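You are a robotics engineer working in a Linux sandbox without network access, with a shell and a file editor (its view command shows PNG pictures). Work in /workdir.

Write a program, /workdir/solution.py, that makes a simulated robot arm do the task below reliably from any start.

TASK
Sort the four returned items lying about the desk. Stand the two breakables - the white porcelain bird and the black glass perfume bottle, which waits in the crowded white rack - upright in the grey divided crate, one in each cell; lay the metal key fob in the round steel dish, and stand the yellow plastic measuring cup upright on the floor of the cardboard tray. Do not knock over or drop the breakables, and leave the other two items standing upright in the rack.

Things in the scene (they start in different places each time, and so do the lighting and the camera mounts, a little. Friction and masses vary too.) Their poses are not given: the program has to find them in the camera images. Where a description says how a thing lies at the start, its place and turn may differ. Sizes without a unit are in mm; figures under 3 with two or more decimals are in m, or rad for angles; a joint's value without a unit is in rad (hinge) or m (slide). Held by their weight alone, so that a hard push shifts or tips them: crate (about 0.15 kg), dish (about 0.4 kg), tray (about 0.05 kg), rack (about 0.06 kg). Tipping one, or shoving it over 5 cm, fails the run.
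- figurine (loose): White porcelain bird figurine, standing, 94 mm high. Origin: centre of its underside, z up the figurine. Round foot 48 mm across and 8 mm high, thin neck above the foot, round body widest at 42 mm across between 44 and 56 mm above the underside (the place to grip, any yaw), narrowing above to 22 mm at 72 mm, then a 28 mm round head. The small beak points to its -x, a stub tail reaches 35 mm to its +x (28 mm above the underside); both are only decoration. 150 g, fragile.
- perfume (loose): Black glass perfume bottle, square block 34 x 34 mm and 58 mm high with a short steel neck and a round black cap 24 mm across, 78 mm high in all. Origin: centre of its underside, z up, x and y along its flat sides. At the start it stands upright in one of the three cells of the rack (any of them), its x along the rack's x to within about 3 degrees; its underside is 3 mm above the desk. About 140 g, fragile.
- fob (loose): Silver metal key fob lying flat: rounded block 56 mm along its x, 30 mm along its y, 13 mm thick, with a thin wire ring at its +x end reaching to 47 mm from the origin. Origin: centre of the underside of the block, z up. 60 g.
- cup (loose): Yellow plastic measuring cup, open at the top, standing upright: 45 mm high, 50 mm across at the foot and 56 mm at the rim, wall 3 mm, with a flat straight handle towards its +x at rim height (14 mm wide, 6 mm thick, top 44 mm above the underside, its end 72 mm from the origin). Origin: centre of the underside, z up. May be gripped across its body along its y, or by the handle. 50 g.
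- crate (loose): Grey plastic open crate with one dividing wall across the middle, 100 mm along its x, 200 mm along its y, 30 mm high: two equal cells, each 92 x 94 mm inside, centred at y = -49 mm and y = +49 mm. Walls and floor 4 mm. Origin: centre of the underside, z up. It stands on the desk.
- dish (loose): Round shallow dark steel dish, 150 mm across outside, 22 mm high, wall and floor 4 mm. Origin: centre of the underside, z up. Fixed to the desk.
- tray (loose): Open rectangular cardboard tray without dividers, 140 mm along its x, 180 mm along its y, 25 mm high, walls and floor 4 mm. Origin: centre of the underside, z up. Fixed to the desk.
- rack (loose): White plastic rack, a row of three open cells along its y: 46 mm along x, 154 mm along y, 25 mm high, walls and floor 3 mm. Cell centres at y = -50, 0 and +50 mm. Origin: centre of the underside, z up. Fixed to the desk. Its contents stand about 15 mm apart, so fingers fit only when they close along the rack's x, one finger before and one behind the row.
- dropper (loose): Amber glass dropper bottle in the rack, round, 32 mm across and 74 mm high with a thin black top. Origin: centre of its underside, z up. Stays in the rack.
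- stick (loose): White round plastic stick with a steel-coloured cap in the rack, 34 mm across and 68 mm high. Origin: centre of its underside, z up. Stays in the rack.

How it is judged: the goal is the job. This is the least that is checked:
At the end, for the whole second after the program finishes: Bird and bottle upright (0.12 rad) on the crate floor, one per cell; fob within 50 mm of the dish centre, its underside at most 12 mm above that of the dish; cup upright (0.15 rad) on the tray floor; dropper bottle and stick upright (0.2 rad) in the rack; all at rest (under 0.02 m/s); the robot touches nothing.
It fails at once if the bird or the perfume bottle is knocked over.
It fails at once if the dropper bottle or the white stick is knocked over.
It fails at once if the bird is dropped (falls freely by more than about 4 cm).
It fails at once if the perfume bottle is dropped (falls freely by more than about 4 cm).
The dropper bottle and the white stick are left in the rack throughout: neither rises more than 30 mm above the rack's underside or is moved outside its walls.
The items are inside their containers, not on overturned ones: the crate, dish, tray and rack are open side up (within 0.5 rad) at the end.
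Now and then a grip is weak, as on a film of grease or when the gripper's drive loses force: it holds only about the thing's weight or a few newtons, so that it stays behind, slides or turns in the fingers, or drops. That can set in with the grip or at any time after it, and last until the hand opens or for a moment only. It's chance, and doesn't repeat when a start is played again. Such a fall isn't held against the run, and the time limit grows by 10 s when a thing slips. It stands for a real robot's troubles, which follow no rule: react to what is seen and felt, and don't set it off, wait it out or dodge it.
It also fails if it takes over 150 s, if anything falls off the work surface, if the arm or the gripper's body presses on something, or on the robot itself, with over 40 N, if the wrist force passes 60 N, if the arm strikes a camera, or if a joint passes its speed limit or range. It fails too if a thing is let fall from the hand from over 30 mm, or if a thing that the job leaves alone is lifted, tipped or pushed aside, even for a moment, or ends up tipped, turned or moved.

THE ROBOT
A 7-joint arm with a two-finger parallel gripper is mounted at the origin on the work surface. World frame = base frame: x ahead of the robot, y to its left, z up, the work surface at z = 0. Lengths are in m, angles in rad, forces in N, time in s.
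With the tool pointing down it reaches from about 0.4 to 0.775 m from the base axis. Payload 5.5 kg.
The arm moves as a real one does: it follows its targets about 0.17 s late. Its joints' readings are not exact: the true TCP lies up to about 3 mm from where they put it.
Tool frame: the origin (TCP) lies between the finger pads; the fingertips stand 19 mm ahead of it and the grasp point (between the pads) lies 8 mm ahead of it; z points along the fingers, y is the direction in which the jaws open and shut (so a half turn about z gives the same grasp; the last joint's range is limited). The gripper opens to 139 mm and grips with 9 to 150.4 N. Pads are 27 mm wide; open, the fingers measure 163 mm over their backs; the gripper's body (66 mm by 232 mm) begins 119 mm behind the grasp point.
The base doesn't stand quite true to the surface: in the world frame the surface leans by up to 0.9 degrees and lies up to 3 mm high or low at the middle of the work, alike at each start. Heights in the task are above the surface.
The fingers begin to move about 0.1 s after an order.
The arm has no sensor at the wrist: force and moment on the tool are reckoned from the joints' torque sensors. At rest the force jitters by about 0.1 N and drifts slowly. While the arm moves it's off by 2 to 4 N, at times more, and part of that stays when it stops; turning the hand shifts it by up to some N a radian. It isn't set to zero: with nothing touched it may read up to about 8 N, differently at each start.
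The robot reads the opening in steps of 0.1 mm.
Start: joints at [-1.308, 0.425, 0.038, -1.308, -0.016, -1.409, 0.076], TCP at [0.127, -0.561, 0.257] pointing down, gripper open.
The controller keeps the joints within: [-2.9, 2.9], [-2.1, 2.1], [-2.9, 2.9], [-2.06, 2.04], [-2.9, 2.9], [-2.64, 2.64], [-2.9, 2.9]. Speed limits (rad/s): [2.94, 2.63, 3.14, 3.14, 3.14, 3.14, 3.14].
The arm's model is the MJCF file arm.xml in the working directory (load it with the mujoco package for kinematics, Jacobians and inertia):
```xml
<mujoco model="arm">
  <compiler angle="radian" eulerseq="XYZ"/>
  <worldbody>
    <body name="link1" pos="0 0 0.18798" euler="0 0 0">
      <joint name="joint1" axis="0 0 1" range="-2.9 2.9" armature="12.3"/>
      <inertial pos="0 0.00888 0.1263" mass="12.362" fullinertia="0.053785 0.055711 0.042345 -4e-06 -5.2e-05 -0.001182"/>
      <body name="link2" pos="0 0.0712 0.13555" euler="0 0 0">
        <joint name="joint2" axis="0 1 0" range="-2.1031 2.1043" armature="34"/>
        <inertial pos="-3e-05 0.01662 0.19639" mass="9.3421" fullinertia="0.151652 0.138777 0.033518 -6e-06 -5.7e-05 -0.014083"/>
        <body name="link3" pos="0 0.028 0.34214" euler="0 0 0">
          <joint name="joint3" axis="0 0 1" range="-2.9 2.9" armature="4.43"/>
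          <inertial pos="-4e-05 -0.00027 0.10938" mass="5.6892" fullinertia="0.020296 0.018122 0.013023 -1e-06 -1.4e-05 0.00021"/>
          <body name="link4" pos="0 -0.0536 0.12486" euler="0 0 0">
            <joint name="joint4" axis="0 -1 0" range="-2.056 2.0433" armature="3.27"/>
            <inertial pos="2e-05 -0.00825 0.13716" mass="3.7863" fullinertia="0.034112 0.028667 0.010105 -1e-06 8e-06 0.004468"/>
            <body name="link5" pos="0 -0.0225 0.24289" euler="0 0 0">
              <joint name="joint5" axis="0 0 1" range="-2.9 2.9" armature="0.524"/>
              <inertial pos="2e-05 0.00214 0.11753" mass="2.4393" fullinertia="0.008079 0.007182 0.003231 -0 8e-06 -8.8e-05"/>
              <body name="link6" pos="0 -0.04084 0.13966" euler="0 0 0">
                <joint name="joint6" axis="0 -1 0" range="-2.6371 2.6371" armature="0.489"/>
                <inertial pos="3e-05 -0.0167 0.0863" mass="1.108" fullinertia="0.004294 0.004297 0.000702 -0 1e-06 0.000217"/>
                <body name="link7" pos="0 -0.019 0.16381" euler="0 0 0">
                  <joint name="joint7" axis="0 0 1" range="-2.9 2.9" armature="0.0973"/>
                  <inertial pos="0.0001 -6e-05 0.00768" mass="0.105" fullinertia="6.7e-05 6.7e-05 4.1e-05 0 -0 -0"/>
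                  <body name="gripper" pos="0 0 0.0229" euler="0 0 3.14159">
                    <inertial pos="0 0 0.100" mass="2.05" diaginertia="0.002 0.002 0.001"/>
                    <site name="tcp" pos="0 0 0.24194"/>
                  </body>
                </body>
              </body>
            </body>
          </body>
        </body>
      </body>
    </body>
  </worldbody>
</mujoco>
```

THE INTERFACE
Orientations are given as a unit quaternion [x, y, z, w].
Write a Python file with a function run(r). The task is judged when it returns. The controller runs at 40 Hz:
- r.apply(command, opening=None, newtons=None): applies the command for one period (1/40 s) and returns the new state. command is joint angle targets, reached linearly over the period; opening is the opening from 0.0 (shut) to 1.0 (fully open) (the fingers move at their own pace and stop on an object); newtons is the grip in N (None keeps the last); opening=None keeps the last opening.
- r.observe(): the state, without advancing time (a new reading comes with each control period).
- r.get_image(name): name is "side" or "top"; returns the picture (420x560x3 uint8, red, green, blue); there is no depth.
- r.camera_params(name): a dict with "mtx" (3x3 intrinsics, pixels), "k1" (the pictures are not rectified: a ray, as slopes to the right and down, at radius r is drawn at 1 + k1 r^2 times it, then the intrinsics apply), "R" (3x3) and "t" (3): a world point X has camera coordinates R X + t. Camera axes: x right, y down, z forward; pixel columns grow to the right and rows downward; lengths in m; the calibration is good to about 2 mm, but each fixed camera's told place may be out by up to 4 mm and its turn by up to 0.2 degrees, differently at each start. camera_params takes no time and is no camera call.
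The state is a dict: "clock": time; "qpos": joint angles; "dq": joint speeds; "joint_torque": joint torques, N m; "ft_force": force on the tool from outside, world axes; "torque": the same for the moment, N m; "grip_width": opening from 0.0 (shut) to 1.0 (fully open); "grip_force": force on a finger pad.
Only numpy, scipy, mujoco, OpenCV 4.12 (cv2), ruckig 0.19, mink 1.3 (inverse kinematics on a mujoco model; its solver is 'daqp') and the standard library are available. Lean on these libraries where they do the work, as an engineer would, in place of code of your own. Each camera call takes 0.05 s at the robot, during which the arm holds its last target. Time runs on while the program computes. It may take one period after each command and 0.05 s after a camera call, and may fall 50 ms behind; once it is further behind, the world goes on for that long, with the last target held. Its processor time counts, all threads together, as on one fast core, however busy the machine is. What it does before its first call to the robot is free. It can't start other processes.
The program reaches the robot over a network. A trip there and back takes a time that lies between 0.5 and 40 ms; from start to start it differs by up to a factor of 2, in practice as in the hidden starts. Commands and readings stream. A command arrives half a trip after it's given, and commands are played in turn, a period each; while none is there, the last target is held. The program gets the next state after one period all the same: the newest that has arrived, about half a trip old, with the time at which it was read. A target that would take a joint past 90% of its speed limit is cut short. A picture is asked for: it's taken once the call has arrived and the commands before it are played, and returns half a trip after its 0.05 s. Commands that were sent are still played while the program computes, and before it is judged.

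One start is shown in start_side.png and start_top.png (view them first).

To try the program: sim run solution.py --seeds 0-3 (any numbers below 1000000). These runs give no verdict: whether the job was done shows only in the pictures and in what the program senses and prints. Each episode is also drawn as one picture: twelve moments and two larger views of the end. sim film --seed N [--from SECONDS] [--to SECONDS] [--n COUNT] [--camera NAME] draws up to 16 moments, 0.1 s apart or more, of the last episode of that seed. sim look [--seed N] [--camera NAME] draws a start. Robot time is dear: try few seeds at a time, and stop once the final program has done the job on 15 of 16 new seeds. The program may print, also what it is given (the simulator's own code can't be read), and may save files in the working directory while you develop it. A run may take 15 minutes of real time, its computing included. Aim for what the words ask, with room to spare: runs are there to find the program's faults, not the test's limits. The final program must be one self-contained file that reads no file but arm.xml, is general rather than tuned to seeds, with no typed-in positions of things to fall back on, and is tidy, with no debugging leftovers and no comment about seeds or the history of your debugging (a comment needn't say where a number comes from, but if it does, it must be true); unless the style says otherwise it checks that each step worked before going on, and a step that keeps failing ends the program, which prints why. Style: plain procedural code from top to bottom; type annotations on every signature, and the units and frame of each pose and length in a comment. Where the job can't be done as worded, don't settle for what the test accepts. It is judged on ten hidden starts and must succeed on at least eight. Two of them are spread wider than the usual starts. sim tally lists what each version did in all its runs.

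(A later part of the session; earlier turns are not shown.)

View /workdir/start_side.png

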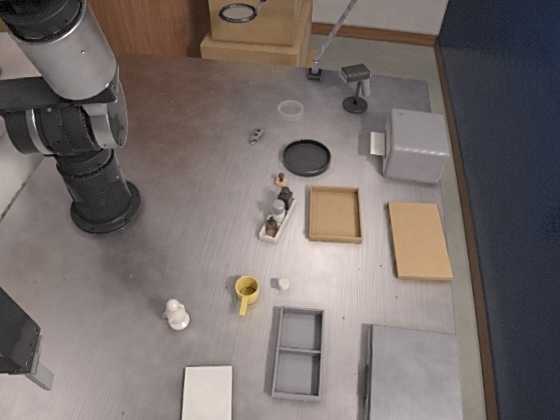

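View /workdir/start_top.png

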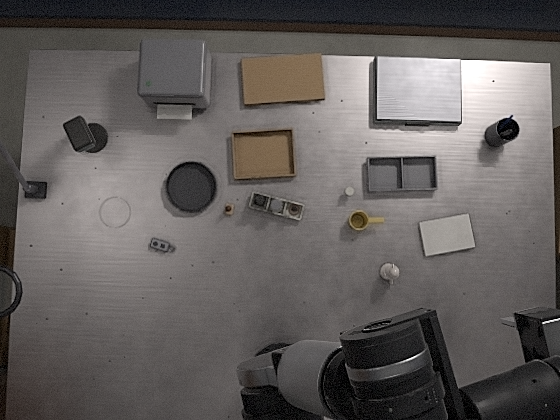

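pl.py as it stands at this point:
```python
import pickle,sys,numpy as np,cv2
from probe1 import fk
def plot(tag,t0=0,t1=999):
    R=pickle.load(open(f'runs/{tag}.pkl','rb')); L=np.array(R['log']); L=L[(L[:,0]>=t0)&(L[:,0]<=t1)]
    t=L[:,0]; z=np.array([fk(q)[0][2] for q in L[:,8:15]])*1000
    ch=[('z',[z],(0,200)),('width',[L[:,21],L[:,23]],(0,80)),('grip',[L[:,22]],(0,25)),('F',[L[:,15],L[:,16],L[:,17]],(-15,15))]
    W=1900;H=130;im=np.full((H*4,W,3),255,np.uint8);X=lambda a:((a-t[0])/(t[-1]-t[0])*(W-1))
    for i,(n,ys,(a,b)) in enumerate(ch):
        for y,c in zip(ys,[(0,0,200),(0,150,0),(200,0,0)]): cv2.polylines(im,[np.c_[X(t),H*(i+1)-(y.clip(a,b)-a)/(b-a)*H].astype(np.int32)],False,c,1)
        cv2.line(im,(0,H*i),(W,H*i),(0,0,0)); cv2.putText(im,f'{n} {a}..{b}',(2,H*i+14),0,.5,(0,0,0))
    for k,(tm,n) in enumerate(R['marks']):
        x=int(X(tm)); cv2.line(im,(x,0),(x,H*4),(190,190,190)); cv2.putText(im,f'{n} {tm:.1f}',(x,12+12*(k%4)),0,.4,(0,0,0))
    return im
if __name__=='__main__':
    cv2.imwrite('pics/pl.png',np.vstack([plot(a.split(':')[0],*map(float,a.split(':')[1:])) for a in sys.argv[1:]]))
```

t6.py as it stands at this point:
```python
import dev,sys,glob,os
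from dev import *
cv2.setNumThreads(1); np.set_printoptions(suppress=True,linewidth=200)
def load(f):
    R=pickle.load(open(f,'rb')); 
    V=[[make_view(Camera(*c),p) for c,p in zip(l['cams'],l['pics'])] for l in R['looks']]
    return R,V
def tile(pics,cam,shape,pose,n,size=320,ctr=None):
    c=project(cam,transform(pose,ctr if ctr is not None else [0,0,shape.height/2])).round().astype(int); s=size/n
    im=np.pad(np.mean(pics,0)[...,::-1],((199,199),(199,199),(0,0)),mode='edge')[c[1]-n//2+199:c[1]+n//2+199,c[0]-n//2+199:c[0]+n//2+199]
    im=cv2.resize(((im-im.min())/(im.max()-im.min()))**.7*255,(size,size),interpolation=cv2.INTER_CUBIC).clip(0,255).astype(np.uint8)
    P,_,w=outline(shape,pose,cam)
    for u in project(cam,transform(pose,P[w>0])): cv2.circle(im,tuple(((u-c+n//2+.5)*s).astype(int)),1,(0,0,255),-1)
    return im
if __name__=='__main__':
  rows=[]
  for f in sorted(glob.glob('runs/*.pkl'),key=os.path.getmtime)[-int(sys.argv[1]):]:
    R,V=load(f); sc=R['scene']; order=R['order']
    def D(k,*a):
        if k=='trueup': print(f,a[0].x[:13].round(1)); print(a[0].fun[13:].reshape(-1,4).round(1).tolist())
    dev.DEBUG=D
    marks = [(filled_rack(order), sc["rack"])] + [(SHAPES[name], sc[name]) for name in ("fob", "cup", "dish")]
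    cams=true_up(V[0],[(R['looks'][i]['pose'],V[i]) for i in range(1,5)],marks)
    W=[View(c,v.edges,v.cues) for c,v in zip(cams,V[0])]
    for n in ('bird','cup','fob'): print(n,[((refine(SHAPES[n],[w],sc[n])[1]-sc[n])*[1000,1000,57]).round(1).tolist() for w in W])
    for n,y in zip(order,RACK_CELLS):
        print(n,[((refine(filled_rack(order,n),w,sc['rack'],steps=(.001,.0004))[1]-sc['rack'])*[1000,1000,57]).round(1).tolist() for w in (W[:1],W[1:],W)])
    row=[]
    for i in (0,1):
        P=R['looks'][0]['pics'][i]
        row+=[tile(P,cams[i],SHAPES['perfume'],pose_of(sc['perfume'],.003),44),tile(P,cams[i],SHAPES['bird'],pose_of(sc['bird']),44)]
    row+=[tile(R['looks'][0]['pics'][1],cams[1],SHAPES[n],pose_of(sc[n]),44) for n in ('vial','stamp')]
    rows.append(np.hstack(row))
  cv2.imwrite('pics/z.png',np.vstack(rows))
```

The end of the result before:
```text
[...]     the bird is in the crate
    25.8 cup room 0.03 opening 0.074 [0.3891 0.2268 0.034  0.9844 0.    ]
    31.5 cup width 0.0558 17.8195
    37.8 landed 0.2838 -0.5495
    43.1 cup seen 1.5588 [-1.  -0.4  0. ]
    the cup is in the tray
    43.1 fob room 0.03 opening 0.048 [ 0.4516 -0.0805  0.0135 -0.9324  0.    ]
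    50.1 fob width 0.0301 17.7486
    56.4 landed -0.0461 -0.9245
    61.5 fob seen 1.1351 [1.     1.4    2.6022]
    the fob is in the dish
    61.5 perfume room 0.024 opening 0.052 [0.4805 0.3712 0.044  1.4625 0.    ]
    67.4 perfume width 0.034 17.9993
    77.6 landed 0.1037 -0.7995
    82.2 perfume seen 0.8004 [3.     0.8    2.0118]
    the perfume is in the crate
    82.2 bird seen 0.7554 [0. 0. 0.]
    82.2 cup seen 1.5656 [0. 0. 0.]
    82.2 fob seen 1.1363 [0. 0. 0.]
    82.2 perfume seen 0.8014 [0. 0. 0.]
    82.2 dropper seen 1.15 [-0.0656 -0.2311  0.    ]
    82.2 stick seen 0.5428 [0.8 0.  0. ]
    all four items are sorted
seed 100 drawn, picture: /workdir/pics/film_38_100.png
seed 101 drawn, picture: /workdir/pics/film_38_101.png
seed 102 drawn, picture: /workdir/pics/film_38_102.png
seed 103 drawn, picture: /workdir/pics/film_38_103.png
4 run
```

```bash
cd /workdir; sim run dev.py --seeds 104-109 > o.txt; grep -vE "is in the|room 0.0[23]|seen [0-9.]+ \[ ?-?0\.[0-9]* +-?0\.|cal |drawn|printed" o.txt
```

```text
seed 104: ran (101.26 s, 2.52 s of it while the program computed)
  peaks (forces smoothed over 0.04 s; joint_speed as a share of its limit): {'wrist_N': 17.98, 'joint_speed': 0.47}
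    tag 00485831
    10.6 ('dropper', 'stick', 'perfume') []
    15.1 bird width 0.0414 18.0002
    20.8 landed 0.1764 -0.6745
    25.4 bird seen 0.6681 [ 0. -1.  0.]
    30.2 cup width 0.0558 17.797
    38.4 landed 0.198 -0.6745
    43.7 cup seen 1.7233 [-1.   0.4  0. ]
    51.5 fob width 0.0299 17.8805
    53.8 landed 3.6834 2.5755
    59.5 fob seen 1.0708 [ 0.4     1.     -0.7435]
    67.3 fob width 0.0299 17.9984
    77.0 landed 0.0329 -0.9245
    87.2 perfume width 0.034 18.0005
    95.0 landed 0.1689 -0.6745
    99.9 perfume seen 1.0181 [ 1.6 -1.4  0. ]
    all four items are sorted
seed 105: ran (83.37 s, 2.57 s of it while the program computed)
  peaks (forces smoothed over 0.04 s; joint_speed as a share of its limit): {'wrist_N': 12.32, 'joint_speed': 0.47}
    tag 03129830
    10.7 ('dropper', 'stick', 'perfume') []
    15.2 bird width 0.0414 18.0
    22.3 landed 0.2064 -0.6745
    27.6 bird seen 0.5332 [-2.  -1.6  0. ]
    32.5 cup width 0.0557 17.9021
    38.3 landed 0.1302 -0.6745
    42.9 cup seen 1.6617 [-2.4    -1.6     1.1875]
    50.7 fob width 0.0299 17.9277
    57.5 landed -0.0451 -0.9245
    68.3 perfume width 0.034 17.9826
    76.4 landed 0.4796 -0.4245
    82.0 perfume seen 0.7712 [-0.6 -3.   0. ]
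    82.0 stick seen 0.5409 [ 1.1 -1.   0. ]
    all four items are sorted
seed 106: ran (81.38 s, 2.57 s of it while the program computed)
  peaks (forces smoothed over 0.04 s; joint_speed as a share of its limit): {'wrist_N': 14.78, 'joint_speed': 0.49}
    tag 03593742
    10.7 ('dropper', 'stick', 'perfume') []
    15.6 bird width 0.0414 18.0
    21.3 landed -0.0432 -0.9245
    25.8 bird seen 0.7383 [-1.4  3.   0. ]
    31.3 cup width 0.0558 17.9014
    37.3 landed 0.1391 -0.6745
    42.6 cup seen 1.5365 [-2.4  -2.    4.75]
    50.3 fob width 0.0299 18.0001
    57.5 landed -0.1227 -1.0495
    62.5 fob seen 1.1328 [0.4    1.4    2.6022]
    67.5 perfume width 0.0345 17.6168
    75.3 landed 0.358 -0.5495
    80.0 perfume seen 0.9053 [0.     1.     3.0176]
    80.0 stick seen 0.7866 [-1.8  0.4  0. ]
    all four items are sorted
seed 107: ran (85.28 s, 2.91 s of it while the program computed)
  peaks (forces smoothed over 0.04 s; joint_speed as a share of its limit): {'wrist_N': 14.8, 'joint_speed': 0.51}
    tag 00045209
    11.0 ('dropper', 'perfume', 'stick') []
    15.5 bird width 0.0419 4.2349
    the grip on the bird is weak: gripping again
    17.4 bird width 0.0415 18.0
    23.0 landed 0.1629 -0.6745
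    27.5 bird seen 0.7511 [-2.  1.  0.]
    33.5 cup width 0.0558 17.8259
    42.4 landed 0.2087 -0.6745
    47.5 cup seen 1.7371 [-1.      0.4     1.6625]
    54.9 fob width 0.0301 17.837
    61.0 landed 0.0351 -0.7995
    66.4 fob seen 1.278 [0.     1.4    2.6022]
    71.1 perfume width 0.034 17.8948
    79.3 landed 0.2607 -0.6745
    83.9 perfume seen 0.847 [1.6    0.     3.0176]
    all four items are sorted
seed 108: ran (80.18 s, 2.38 s of it while the program computed)
  peaks (forces smoothed over 0.04 s; joint_speed as a share of its limit): {'wrist_N': 13.57, 'joint_speed': 0.54}
    tag 01132576
    10.5 ('perfume', 'dropper', 'stick') []
    15.3 bird width 0.0414 18.0001
    20.9 landed 0.0154 -0.7995
    25.3 bird seen 0.664 [-1.   2.4  0. ]
    25.3 cup room 0.0129 opening 0.074 [ 0.4474 -0.0229  0.034  -0.3999  0.    ]
    30.4 cup width 0.0558 17.8979
    36.7 landed 0.1885 -0.6745
    41.7 cup seen 1.6224 [-0.4 -1.4  0. ]
    49.7 fob width 0.0299 18.0004
    56.3 landed -0.12 -1.0495
    66.7 perfume width 0.034 17.9961
    74.2 landed 0.2614 -0.5495
    all four items are sorted
seed 109: ran (81.22 s, 2.32 s of it while the program computed)
  peaks (forces smoothed over 0.04 s; joint_speed as a share of its limit): {'wrist_N': 11.9, 'joint_speed': 0.56}
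    tag 01267938
    10.5 ('perfume', 'stick', 'dropper') []
    15.0 bird width 0.0414 17.9998
    20.6 landed 0.2052 -0.6745
    25.1 bird seen 0.6513 [ 2.4 -1.4  0. ]
    30.6 cup width 0.0541 17.9262
    36.7 landed 0.2602 -0.5495
    42.0 cup seen 1.6627 [-1.      3.     -3.0875]
    49.8 fob width 0.0299 17.9998
    58.0 landed 0.0828 -0.7995
    63.0 fob seen 1.1573 [-1.4  1.6  0. ]
    67.7 perfume width 0.034 17.9946
    75.4 landed 0.4453 -0.4245
    79.9 perfume seen 0.9544 [ 1.      1.     -2.0118]
    all four items are sorted
6 run
```

```bash
cd /workdir; python pl.py 00485831:49:56 00045209:13:24 00714275:66:77; cat > ends.py <<'E'
import pickle,glob,os,sys,cv2,numpy as np
o=[]
for f in sorted(glob.glob('runs/*.pkl'),key=os.path.getmtime)[-int(sys.argv[1]):]:
    R=pickle.load(open(f,'rb')); L=np.array(R['log']); M=R['marks']
    for (t0,a),(t1,b) in zip([m for m in M if 'lift' in m[1]],[m for m in M if 'release' in m[1]]):
        s=L[(L[:,0]>t0)&(L[:,0]<t1)]
        if s[:,22].min()<16 or np.ptp(s[:,21])>.8: print(f,a,round(t0,1),round(t1,1),'minF',s[:,22].min().round(1),'at',s[s[:,22].argmin(),0].round(1),'dw',np.ptp(s[:,21]).round(1))
    p=R['looks'][-1]['pics'][1]; im=np.mean(p,0)[80:420,200:420,::-1]; im=cv2.resize((255*(im/255)**.75).astype(np.uint8),None,fx=1.75,fy=1.75,interpolation=cv2.INTER_CUBIC); cv2.putText(im,f[5:13],(4,16),0,.5,(0,255,255)); o.append(im)
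o+=[o[0]*0]*(-len(o)%5); cv2.imwrite('pics/ends.png',np.vstack([np.hstack(o[i:i+5]) for i in range(0,len(o),5)]))
E
python ends.py 10
```

View /workdir/pics/pl.png

View /workdir/pics/ends.png

```text
runs/00485831.pkl fob lift 51.5 54.1 minF 4.0 at 52.1 dw 0.2
```

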